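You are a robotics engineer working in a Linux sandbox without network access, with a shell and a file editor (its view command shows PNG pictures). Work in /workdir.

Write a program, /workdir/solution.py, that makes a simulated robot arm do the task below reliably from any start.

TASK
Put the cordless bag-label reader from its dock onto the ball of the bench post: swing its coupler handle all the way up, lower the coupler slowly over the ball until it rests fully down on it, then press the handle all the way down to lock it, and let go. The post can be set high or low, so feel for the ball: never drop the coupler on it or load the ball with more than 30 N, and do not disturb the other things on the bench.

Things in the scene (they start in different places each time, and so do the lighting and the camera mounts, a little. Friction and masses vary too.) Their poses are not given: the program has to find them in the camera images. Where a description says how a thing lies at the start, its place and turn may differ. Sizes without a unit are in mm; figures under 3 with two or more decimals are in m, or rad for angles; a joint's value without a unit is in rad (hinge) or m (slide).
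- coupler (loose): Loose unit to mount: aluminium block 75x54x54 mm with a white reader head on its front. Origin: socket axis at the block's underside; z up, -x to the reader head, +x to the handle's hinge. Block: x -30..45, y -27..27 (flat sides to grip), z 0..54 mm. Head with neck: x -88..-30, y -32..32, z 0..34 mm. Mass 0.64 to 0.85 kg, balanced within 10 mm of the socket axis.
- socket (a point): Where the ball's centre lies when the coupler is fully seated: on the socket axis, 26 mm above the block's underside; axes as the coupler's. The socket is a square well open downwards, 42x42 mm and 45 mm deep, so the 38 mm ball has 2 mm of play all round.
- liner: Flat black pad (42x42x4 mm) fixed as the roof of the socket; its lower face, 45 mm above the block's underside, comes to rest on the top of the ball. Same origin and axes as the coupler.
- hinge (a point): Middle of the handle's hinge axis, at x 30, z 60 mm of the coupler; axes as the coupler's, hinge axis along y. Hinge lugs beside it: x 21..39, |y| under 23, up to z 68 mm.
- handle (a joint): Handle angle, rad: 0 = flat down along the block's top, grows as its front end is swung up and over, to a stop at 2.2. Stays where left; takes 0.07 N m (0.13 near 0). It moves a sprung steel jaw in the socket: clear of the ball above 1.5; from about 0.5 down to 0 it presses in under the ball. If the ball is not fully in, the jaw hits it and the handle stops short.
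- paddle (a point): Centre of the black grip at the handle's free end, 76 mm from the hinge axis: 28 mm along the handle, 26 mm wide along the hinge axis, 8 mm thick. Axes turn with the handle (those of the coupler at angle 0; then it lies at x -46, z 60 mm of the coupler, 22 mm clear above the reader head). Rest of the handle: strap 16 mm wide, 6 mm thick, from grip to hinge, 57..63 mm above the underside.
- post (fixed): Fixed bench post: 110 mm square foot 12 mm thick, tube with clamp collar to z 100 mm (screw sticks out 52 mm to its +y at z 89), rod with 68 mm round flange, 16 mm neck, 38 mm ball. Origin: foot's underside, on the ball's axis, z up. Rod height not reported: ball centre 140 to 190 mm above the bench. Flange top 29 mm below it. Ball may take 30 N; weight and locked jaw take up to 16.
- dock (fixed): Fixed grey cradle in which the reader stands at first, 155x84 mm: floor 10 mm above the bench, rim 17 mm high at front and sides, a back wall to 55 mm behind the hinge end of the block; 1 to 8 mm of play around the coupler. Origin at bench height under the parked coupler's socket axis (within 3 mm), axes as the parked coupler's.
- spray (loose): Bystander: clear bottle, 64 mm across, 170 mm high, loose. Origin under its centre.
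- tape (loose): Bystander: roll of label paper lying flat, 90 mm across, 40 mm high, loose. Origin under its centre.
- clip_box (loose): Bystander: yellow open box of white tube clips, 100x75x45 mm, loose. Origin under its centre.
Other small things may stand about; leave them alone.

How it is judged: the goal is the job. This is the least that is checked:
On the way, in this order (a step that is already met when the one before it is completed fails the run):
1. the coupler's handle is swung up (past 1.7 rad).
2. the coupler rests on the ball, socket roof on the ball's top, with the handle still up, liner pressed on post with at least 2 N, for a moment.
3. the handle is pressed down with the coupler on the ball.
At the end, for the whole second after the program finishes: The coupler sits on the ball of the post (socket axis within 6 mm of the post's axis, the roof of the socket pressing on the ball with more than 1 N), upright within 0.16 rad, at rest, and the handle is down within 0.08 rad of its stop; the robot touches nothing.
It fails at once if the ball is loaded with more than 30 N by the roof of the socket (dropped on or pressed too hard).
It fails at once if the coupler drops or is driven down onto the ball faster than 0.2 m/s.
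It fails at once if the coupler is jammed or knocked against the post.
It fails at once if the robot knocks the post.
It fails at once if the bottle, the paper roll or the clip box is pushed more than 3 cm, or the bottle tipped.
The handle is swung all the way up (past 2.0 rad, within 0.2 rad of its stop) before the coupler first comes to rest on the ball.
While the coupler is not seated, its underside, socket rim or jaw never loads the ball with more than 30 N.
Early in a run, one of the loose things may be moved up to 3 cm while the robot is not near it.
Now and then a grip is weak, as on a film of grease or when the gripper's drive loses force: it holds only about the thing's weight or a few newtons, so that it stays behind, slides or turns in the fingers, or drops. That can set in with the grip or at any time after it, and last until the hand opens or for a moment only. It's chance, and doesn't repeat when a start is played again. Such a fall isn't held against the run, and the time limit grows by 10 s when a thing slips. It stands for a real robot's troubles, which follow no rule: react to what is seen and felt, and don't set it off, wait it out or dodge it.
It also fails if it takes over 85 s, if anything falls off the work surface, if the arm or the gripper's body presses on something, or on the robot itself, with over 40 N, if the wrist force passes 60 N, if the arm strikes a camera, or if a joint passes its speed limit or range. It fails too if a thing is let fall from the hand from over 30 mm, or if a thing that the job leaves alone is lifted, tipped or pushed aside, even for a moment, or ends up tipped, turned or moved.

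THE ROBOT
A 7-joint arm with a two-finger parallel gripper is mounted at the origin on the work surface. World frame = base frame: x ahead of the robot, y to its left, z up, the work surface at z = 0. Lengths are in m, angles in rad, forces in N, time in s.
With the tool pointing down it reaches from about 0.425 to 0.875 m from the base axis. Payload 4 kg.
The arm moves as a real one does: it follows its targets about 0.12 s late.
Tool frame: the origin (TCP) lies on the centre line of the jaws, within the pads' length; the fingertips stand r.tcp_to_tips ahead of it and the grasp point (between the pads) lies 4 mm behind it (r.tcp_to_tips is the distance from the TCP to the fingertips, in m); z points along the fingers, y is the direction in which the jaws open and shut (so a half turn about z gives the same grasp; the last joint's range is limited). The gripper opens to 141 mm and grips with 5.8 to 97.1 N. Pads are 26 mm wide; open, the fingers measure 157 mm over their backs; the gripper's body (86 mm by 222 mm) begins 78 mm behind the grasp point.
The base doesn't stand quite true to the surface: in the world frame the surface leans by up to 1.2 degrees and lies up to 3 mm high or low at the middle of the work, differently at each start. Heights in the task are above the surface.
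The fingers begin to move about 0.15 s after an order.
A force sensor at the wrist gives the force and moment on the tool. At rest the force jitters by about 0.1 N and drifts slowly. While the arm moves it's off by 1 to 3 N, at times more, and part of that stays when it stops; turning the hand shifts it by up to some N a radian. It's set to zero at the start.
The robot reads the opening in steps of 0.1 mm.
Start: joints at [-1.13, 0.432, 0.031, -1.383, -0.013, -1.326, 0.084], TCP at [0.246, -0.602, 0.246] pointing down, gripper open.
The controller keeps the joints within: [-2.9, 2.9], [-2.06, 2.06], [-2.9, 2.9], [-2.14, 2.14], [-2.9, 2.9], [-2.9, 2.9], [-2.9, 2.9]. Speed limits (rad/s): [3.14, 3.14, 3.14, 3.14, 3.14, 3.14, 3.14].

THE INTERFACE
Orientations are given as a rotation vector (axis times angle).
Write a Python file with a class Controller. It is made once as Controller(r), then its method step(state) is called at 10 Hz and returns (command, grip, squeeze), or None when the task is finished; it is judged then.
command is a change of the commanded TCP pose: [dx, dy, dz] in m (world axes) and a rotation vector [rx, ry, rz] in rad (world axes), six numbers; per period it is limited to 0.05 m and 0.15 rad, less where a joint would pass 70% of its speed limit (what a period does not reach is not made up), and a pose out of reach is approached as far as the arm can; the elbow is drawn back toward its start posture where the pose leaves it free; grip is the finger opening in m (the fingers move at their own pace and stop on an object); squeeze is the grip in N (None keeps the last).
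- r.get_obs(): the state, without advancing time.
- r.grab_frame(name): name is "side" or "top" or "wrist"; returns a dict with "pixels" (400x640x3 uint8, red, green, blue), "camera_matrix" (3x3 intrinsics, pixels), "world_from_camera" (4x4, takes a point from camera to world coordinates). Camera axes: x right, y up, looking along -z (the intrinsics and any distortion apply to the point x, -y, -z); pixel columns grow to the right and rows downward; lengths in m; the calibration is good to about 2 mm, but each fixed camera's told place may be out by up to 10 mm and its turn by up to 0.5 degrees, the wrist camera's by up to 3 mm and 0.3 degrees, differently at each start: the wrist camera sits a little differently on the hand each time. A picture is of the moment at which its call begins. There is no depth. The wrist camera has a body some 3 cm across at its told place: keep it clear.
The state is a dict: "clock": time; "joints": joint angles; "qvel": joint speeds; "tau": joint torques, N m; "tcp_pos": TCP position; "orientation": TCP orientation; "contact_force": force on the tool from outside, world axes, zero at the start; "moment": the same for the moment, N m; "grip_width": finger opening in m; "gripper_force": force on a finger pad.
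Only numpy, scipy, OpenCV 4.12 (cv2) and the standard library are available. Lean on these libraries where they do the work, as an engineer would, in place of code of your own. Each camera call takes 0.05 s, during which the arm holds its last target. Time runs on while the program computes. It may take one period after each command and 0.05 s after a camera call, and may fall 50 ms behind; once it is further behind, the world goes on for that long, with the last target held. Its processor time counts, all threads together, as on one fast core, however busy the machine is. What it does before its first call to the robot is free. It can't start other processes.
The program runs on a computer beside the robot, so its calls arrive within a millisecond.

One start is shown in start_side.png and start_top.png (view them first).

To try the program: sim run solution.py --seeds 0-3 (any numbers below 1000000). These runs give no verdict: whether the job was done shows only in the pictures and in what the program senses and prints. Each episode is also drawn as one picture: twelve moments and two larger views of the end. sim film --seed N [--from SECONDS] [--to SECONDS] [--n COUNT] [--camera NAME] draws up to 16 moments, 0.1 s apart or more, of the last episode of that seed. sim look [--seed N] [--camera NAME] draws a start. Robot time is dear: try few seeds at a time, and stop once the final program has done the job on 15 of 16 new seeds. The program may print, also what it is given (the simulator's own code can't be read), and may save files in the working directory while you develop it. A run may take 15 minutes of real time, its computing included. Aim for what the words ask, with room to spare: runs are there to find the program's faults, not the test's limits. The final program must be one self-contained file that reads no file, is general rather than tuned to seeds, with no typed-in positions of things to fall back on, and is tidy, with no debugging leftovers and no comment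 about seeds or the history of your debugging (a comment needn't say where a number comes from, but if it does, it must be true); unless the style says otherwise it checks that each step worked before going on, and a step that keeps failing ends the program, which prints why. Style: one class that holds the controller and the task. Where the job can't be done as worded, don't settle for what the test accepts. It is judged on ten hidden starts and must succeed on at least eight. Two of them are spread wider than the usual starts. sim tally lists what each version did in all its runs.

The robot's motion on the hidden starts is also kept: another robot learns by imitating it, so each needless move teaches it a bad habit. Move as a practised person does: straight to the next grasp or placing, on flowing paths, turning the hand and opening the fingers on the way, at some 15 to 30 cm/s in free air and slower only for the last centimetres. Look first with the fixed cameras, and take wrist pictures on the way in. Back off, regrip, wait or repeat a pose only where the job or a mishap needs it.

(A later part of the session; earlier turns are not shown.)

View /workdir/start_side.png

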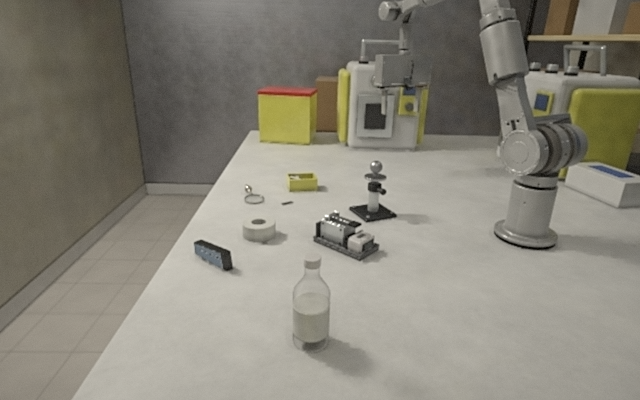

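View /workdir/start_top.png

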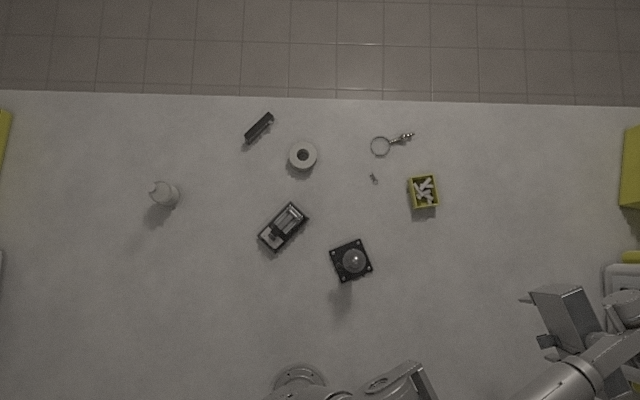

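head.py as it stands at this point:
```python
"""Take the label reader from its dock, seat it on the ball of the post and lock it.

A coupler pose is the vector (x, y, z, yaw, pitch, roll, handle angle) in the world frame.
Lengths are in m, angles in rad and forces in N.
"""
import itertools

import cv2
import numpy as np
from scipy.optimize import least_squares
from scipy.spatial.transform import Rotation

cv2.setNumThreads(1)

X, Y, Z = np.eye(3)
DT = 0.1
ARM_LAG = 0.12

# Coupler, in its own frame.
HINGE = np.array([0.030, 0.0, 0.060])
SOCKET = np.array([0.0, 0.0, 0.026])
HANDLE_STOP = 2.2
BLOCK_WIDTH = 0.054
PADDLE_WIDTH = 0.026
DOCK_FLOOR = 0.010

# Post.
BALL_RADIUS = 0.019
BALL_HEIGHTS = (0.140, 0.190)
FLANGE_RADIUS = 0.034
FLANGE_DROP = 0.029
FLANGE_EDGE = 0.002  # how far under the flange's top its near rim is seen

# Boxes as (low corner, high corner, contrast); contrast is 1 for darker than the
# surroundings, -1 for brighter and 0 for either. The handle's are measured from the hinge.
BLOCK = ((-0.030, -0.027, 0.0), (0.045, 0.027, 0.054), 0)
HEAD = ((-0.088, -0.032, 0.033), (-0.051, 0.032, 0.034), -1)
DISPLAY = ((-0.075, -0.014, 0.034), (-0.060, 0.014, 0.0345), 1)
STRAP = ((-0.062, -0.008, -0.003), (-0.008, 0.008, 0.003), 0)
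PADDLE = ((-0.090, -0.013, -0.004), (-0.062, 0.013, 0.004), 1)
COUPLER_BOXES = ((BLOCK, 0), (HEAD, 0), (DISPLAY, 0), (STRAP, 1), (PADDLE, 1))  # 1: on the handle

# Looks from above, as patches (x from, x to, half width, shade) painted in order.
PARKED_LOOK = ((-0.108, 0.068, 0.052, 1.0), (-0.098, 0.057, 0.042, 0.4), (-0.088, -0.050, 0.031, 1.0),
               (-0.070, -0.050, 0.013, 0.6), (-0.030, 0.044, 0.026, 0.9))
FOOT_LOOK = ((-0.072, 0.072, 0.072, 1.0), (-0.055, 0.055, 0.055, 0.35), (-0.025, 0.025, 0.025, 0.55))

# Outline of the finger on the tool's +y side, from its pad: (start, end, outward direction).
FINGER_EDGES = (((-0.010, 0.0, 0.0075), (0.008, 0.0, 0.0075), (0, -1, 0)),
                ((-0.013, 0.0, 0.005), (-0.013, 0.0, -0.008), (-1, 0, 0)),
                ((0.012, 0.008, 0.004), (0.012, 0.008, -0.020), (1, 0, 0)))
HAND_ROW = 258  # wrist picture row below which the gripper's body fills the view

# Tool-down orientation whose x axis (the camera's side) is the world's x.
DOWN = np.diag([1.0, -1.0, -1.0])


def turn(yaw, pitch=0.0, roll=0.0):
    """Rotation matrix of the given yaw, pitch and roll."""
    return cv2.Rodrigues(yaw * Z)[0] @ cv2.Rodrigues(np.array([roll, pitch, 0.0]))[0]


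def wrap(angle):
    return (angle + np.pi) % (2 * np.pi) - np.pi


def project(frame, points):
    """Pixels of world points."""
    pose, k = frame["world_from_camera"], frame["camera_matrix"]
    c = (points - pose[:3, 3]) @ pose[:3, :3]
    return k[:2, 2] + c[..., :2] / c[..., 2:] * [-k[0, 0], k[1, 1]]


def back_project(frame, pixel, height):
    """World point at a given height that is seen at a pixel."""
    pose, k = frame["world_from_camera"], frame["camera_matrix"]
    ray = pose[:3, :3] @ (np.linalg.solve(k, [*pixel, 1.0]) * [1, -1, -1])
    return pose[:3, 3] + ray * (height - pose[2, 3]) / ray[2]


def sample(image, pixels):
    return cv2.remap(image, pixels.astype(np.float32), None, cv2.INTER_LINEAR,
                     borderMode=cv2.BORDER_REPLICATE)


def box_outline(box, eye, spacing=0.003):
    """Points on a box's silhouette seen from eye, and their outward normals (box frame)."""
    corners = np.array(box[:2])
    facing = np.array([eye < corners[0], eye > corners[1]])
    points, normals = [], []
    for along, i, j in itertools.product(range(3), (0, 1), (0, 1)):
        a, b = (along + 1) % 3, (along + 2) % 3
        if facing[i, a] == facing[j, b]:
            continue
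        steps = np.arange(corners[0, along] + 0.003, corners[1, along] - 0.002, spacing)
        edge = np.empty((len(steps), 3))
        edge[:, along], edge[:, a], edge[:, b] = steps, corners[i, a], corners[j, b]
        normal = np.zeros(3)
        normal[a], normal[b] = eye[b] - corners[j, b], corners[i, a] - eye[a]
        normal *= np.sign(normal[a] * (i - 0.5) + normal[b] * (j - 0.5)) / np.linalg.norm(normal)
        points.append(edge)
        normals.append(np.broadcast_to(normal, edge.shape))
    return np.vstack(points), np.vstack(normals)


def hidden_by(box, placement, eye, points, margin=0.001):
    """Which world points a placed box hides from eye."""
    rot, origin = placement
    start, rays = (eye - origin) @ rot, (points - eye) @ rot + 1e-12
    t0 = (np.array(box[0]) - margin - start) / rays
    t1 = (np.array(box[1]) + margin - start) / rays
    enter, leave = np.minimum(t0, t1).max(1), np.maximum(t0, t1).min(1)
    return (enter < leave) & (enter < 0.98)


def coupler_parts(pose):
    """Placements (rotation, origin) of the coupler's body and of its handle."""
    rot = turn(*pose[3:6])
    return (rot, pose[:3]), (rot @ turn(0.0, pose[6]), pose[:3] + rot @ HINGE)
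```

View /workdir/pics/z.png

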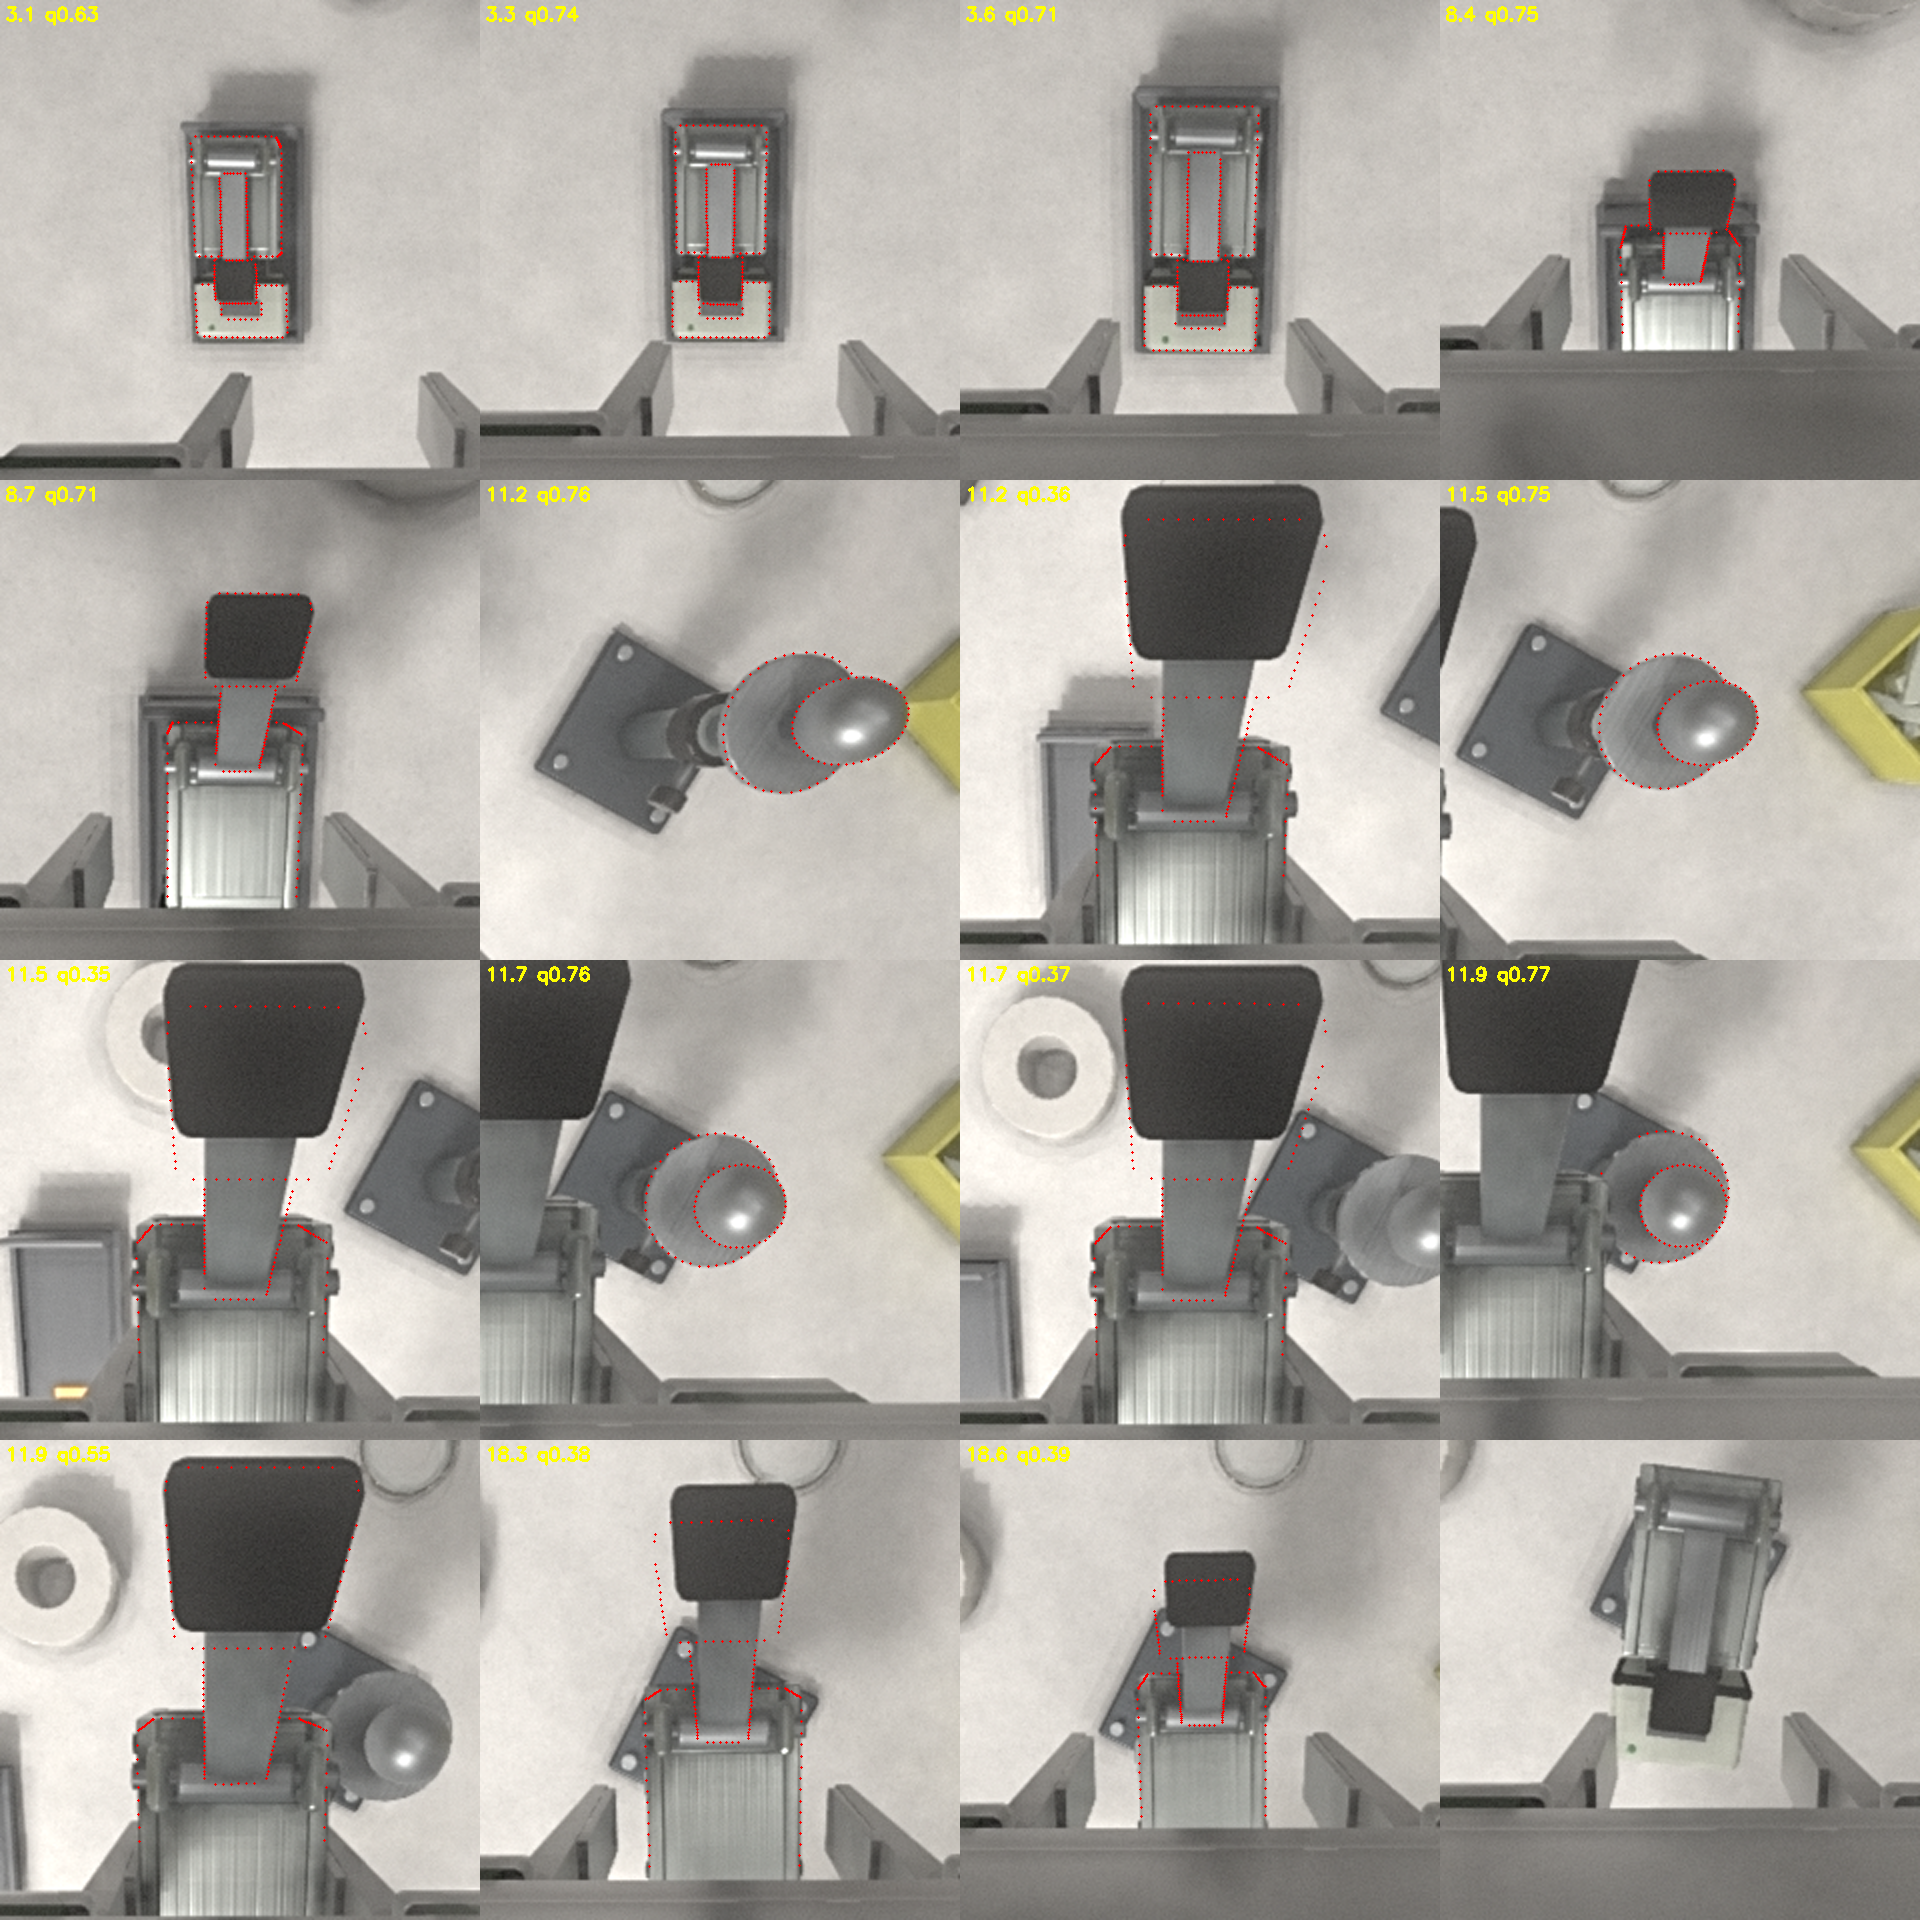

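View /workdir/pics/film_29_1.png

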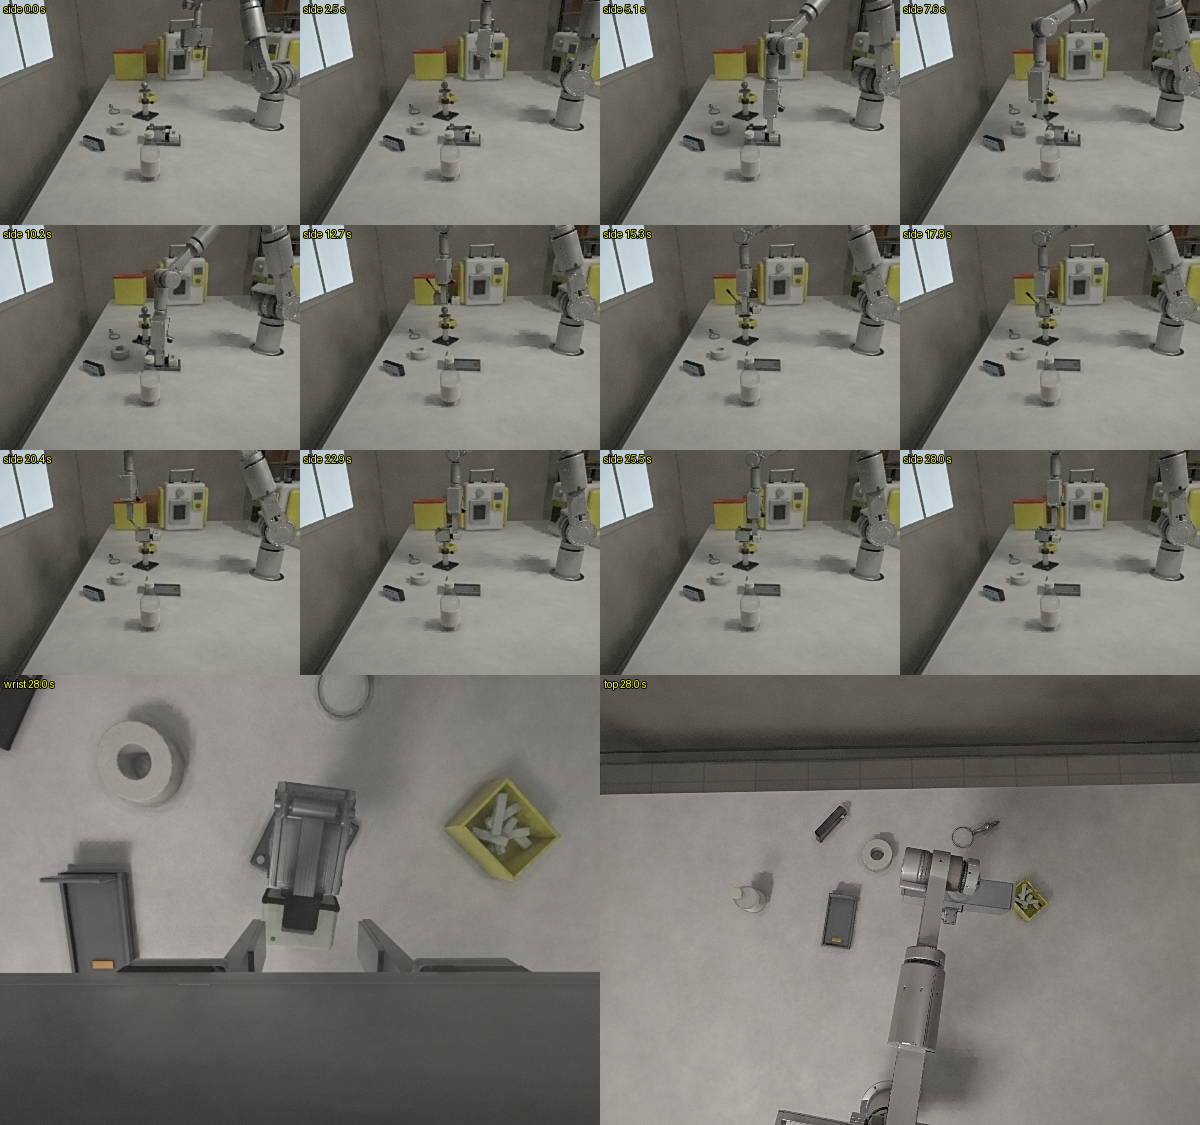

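```bash
cd /workdir; python3 - <<'E'
h=open('head.py').read()
a=h.index('# Boxes as');b=h.index('COUPLER_BOXES')
h=h[:a]+'''# Boxes as (low corner, high corner, contrast, edge radius); contrast is 1 for darker than the
# surroundings, -1 for brighter and 0 for either. The handle's are measured from the hinge.
BLOCK = ((-0.030, -0.027, 0.0), (0.045, 0.027, 0.054), 0, 0.001)
HEAD = ((-0.088, -0.032, 0.033), (-0.051, 0.032, 0.034), -1, 0.0)
DISPLAY = ((-0.075, -0.014, 0.034), (-0.060, 0.014, 0.0345), 1, 0.0)
STRAP = ((-0.062, -0.008, -0.003), (-0.008, 0.008, 0.003), 0, 0.0)
PADDLE = ((-0.090, -0.013, -0.004), (-0.062, 0.013, 0.004), 1, 0.003)
'''+h[b:]
h=h.replace("corners = np.array(box[:2])","corners = np.array(box[:2]) + [[box[3]], [-box[3]]]")
h=h.replace("corners[0, along] + 0.003, corners[1, along] - 0.002, spacing","box[0][along] + 0.003, box[1][along] - 0.002, spacing")
h=h.replace("points.append(edge)","points.append(edge + box[3] * normal)")
open('head.py','w').write(h)
E
cat > t6.py <<'E'
exec(open('off.py').read())
log,shots,notes,fits=pickle.load(open('data/run_18182566.pkl','rb'))
def regrey(f):
    g=cv2.cvtColor(f["pixels"], cv2.COLOR_RGB2GRAY).astype(np.float32);f["grey"] = cv2.GaussianBlur(g / np.median(g[:HAND_ROW:4, ::4]), None, 0.7)
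for f in shots:regrey(f)
for r in(.002,.003,.0038):
  PADDLE=PADDLE[:3]+(r,);COUPLER_BOXES=COUPLER_BOXES[:4]+((PADDLE,1),);m=c.coupler_model();ims=[]
  for f in shots[6:10]:
    p0=f['held']+[0,0,0,0,.015,0,0];p,q=c.fit([f],m,p0,p0,[.003,.001,.002,.01,.02,.01,.003],(14,6,3,2));print(r,(p[:3]-f['held'][:3])@turn(p[3])*1000,p[3:]-f['held'][3:],q)
  if r==.003: A=[draw(f,m,p,4,120)]
  p=np.array([ 0.5521,  0.1319,  0.0036, -0.1414,  0.0228,  0.0013,  2.2]);p,q=c.fit(shots[4:6],m,p,p,[.003, .003, .001, .05, .005, .005, .1],(7,4,2));print(p,q)
  if r==.003: A+=[draw(shots[5],m,p,6,80)]
  p=np.array([ 0.5521,  0.1348,  0.0042, -0.15,  0.0,  0.0,  0]);p,q=c.fit(shots[1:4],m,p,p,[.02, .02, .006, .2, .012, .012, .003],(4,2));print(p,q)
sheet(A,2)
print([Rotation.from_matrix((f['tool'][0]@DOWN)).as_euler('ZYX') for f in shots[4:10]])
E
python3 t6.py
```

View /workdir/pics/z.png

```text
0.002 [ 4.421  -0.2298  2.2958] [ 0.0031  0.0205 -0.0027 -0.0005] 0.7843137254901961
0.002 [4.5051 0.0429 2.1143] [ 0.0012  0.0191 -0.0012 -0.0008] 0.869281045751634
0.002 [ 4.8506 -0.0971  1.9607] [ 0.0025  0.0143 -0.0012 -0.0008] 0.8627450980392157
0.002 [4.1476 0.3157 2.1749] [-0.001   0.0188  0.0008 -0.0007] 0.7908496732026143
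[ 0.5527  0.132   0.0049 -0.1477  0.0222  0.0017  2.2417] 0.7645161290322581
[ 0.5521  0.1346  0.0046 -0.1514  0.0201 -0.0011 -0.0006] 0.7183308494783904
0.003 [ 4.4982 -0.154   3.8769] [ 0.0041  0.0179 -0.0019 -0.0002] 0.8169934640522876
0.003 [4.558  0.1034 3.7446] [ 0.0028  0.0167 -0.0006 -0.0005] 0.8954248366013072
0.003 [4.6191 0.1776 3.7013] [ 0.0033  0.0144  0.0011 -0.0003] 0.869281045751634
0.003 [4.1745 0.3518 3.9366] [ 0.0012  0.0163  0.0013 -0.0004] 0.8104575163398693
[ 0.5525  0.132   0.004  -0.1479  0.023   0.0014  2.2256] 0.7612903225806451
[ 0.5521  0.1346  0.0046 -0.1512  0.0203 -0.0012 -0.0006] 0.7176470588235294
0.0038 [ 4.7479 -0.0705  3.6338] [ 0.0021  0.0119 -0.0025 -0.0007] 0.6928104575163399
0.0038 [4.7466 0.1562 3.5589] [ 0.0019  0.0115 -0.0006 -0.001 ] 0.7647058823529411
0.0038 [4.7872 0.2604 3.4739] [ 0.0011  0.0091  0.0005 -0.0008] 0.7058823529411765
0.0038 [4.3832 0.4454 3.7793] [ 0.001   0.011   0.0022 -0.0009] 0.7189542483660131
[ 0.5526  0.1321  0.0044 -0.149   0.0229  0.0015  2.2289] 0.7258064516129032
[ 0.5521  0.1347  0.0045 -0.1511  0.0203 -0.0011 -0.0007] 0.7132352941176471
[array([-0.1514, -0.0092, -0.    ]), array([-0.137 , -0.0082,  0.0002]), array([-0.1381, -0.0034, -0.0014]), array([-0.147 , -0.0043, -0.0012]), array([-0.1497, -0.0061, -0.0006]), array([-0.1465, -0.0078, -0.0006])]
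```

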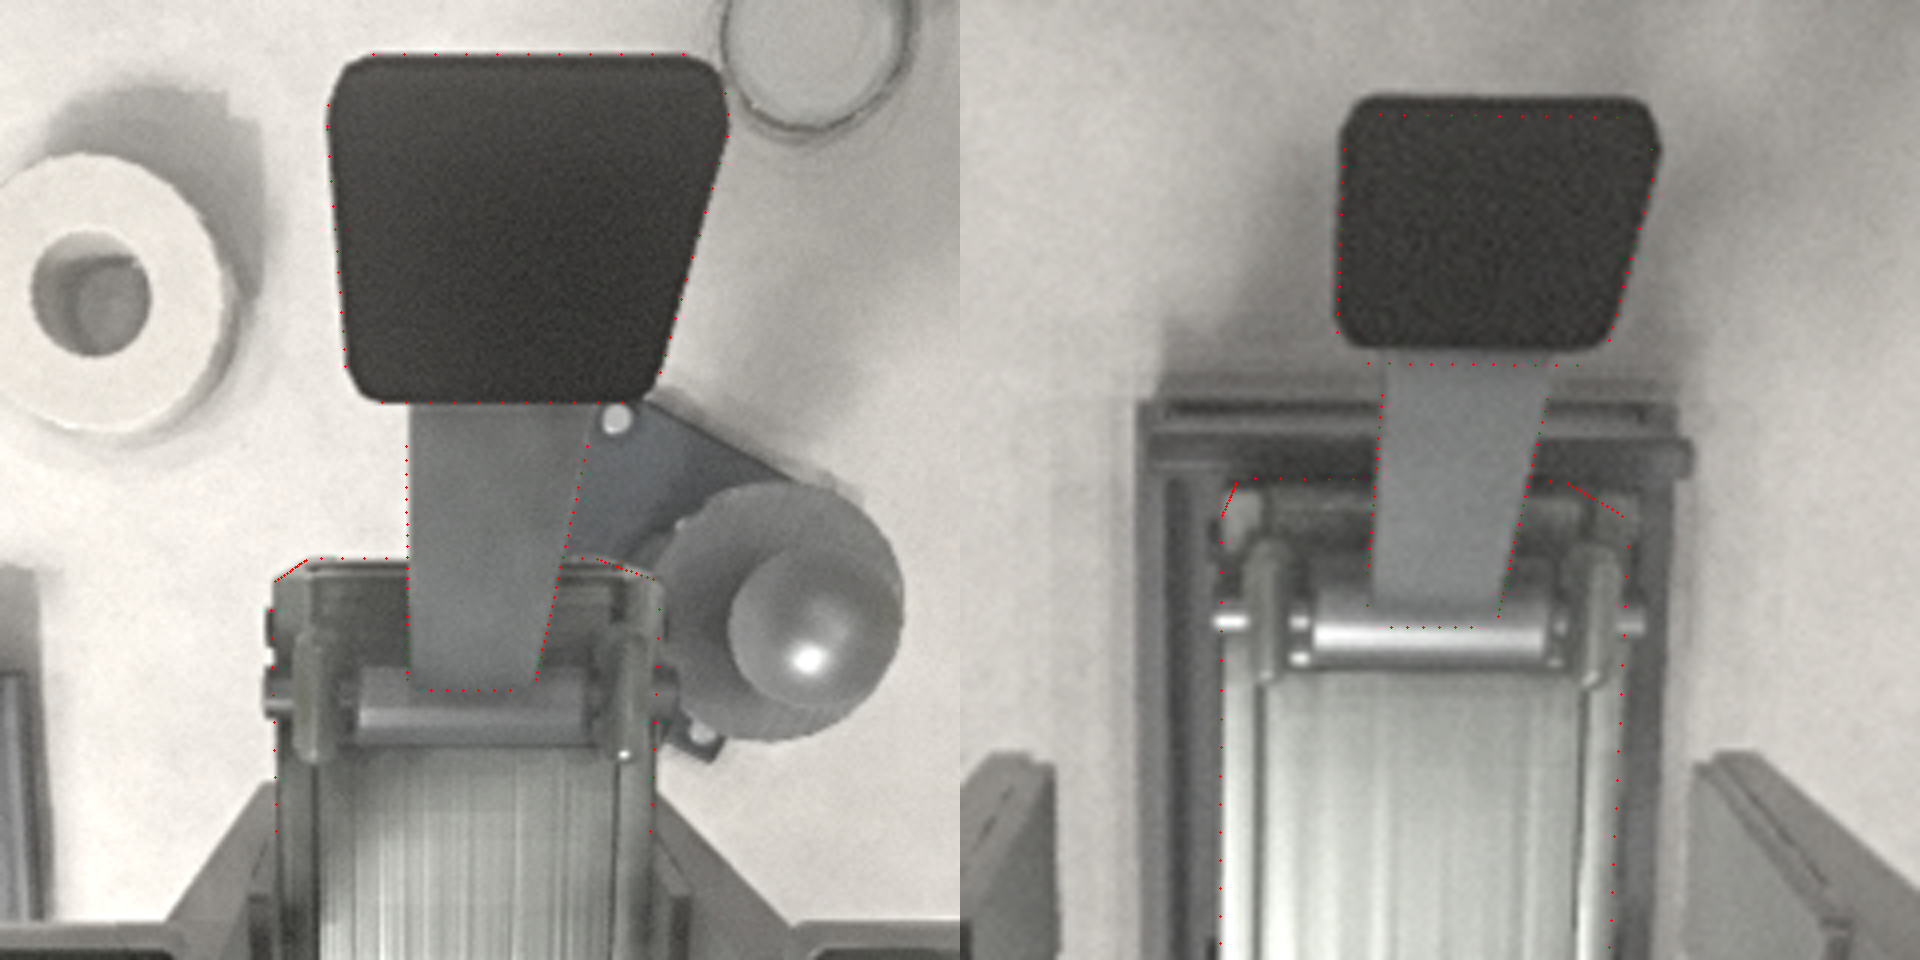

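```bash
cd /workdir; cat > t7.py <<'E'
exec(open('off.py').read())
log=pickle.load(open('data/run_18182566.pkl','rb'))[0]
q=np.array([l['joints'] for l in log]);p=np.array([l['tcp_pos'] for l in log]);Rr=Rotation.from_rotvec([l['orientation'] for l in log]).as_matrix()
for s in itertools.product((1,-1),repeat=6):
  s=(1,)+s;M=np.eye(3)[None].repeat(len(q),0);Ms=[]
  for i in range(7):
    M=M@Rotation.from_rotvec(np.outer(s[i]*q[:,i],Y if i%2 else Z)).as_matrix();Ms.append(M)
  E=Rotation.from_matrix(M.transpose(0,2,1)@Rr);e=(E*E.mean().inv()).magnitude().mean()
  if e<.02:
    print(s,e,E.mean().as_rotvec())
    A=np.concatenate([np.eye(3)[None].repeat(len(q),0)[:,:,2:],Ms[2][:,:,[0,2]],Ms[4][:,:,[0,2]],Ms[6][:,:,2:]],2).reshape(-1,6);x=np.linalg.lstsq(A,p.ravel(),rcond=None)[0];print(x,np.abs(A@x-p.ravel()).max())
E
python3 t7.py
```

```text
(1, 1, 1, -1, 1, -1, 1) 3.39453487819309e-16 [-0.     -0.      3.1416]
[ 2.3656  0.0002  0.5117 -0.0133  0.435   2.4912] 0.05018815129148986
(1, -1, 1, 1, 1, 1, 1) 0.010147997663283913 [-0.0106 -0.0049  3.1416]
[-2.0531  0.3895 -0.6555  0.2173 -0.068  -2.485 ] 0.26158178157417483
```

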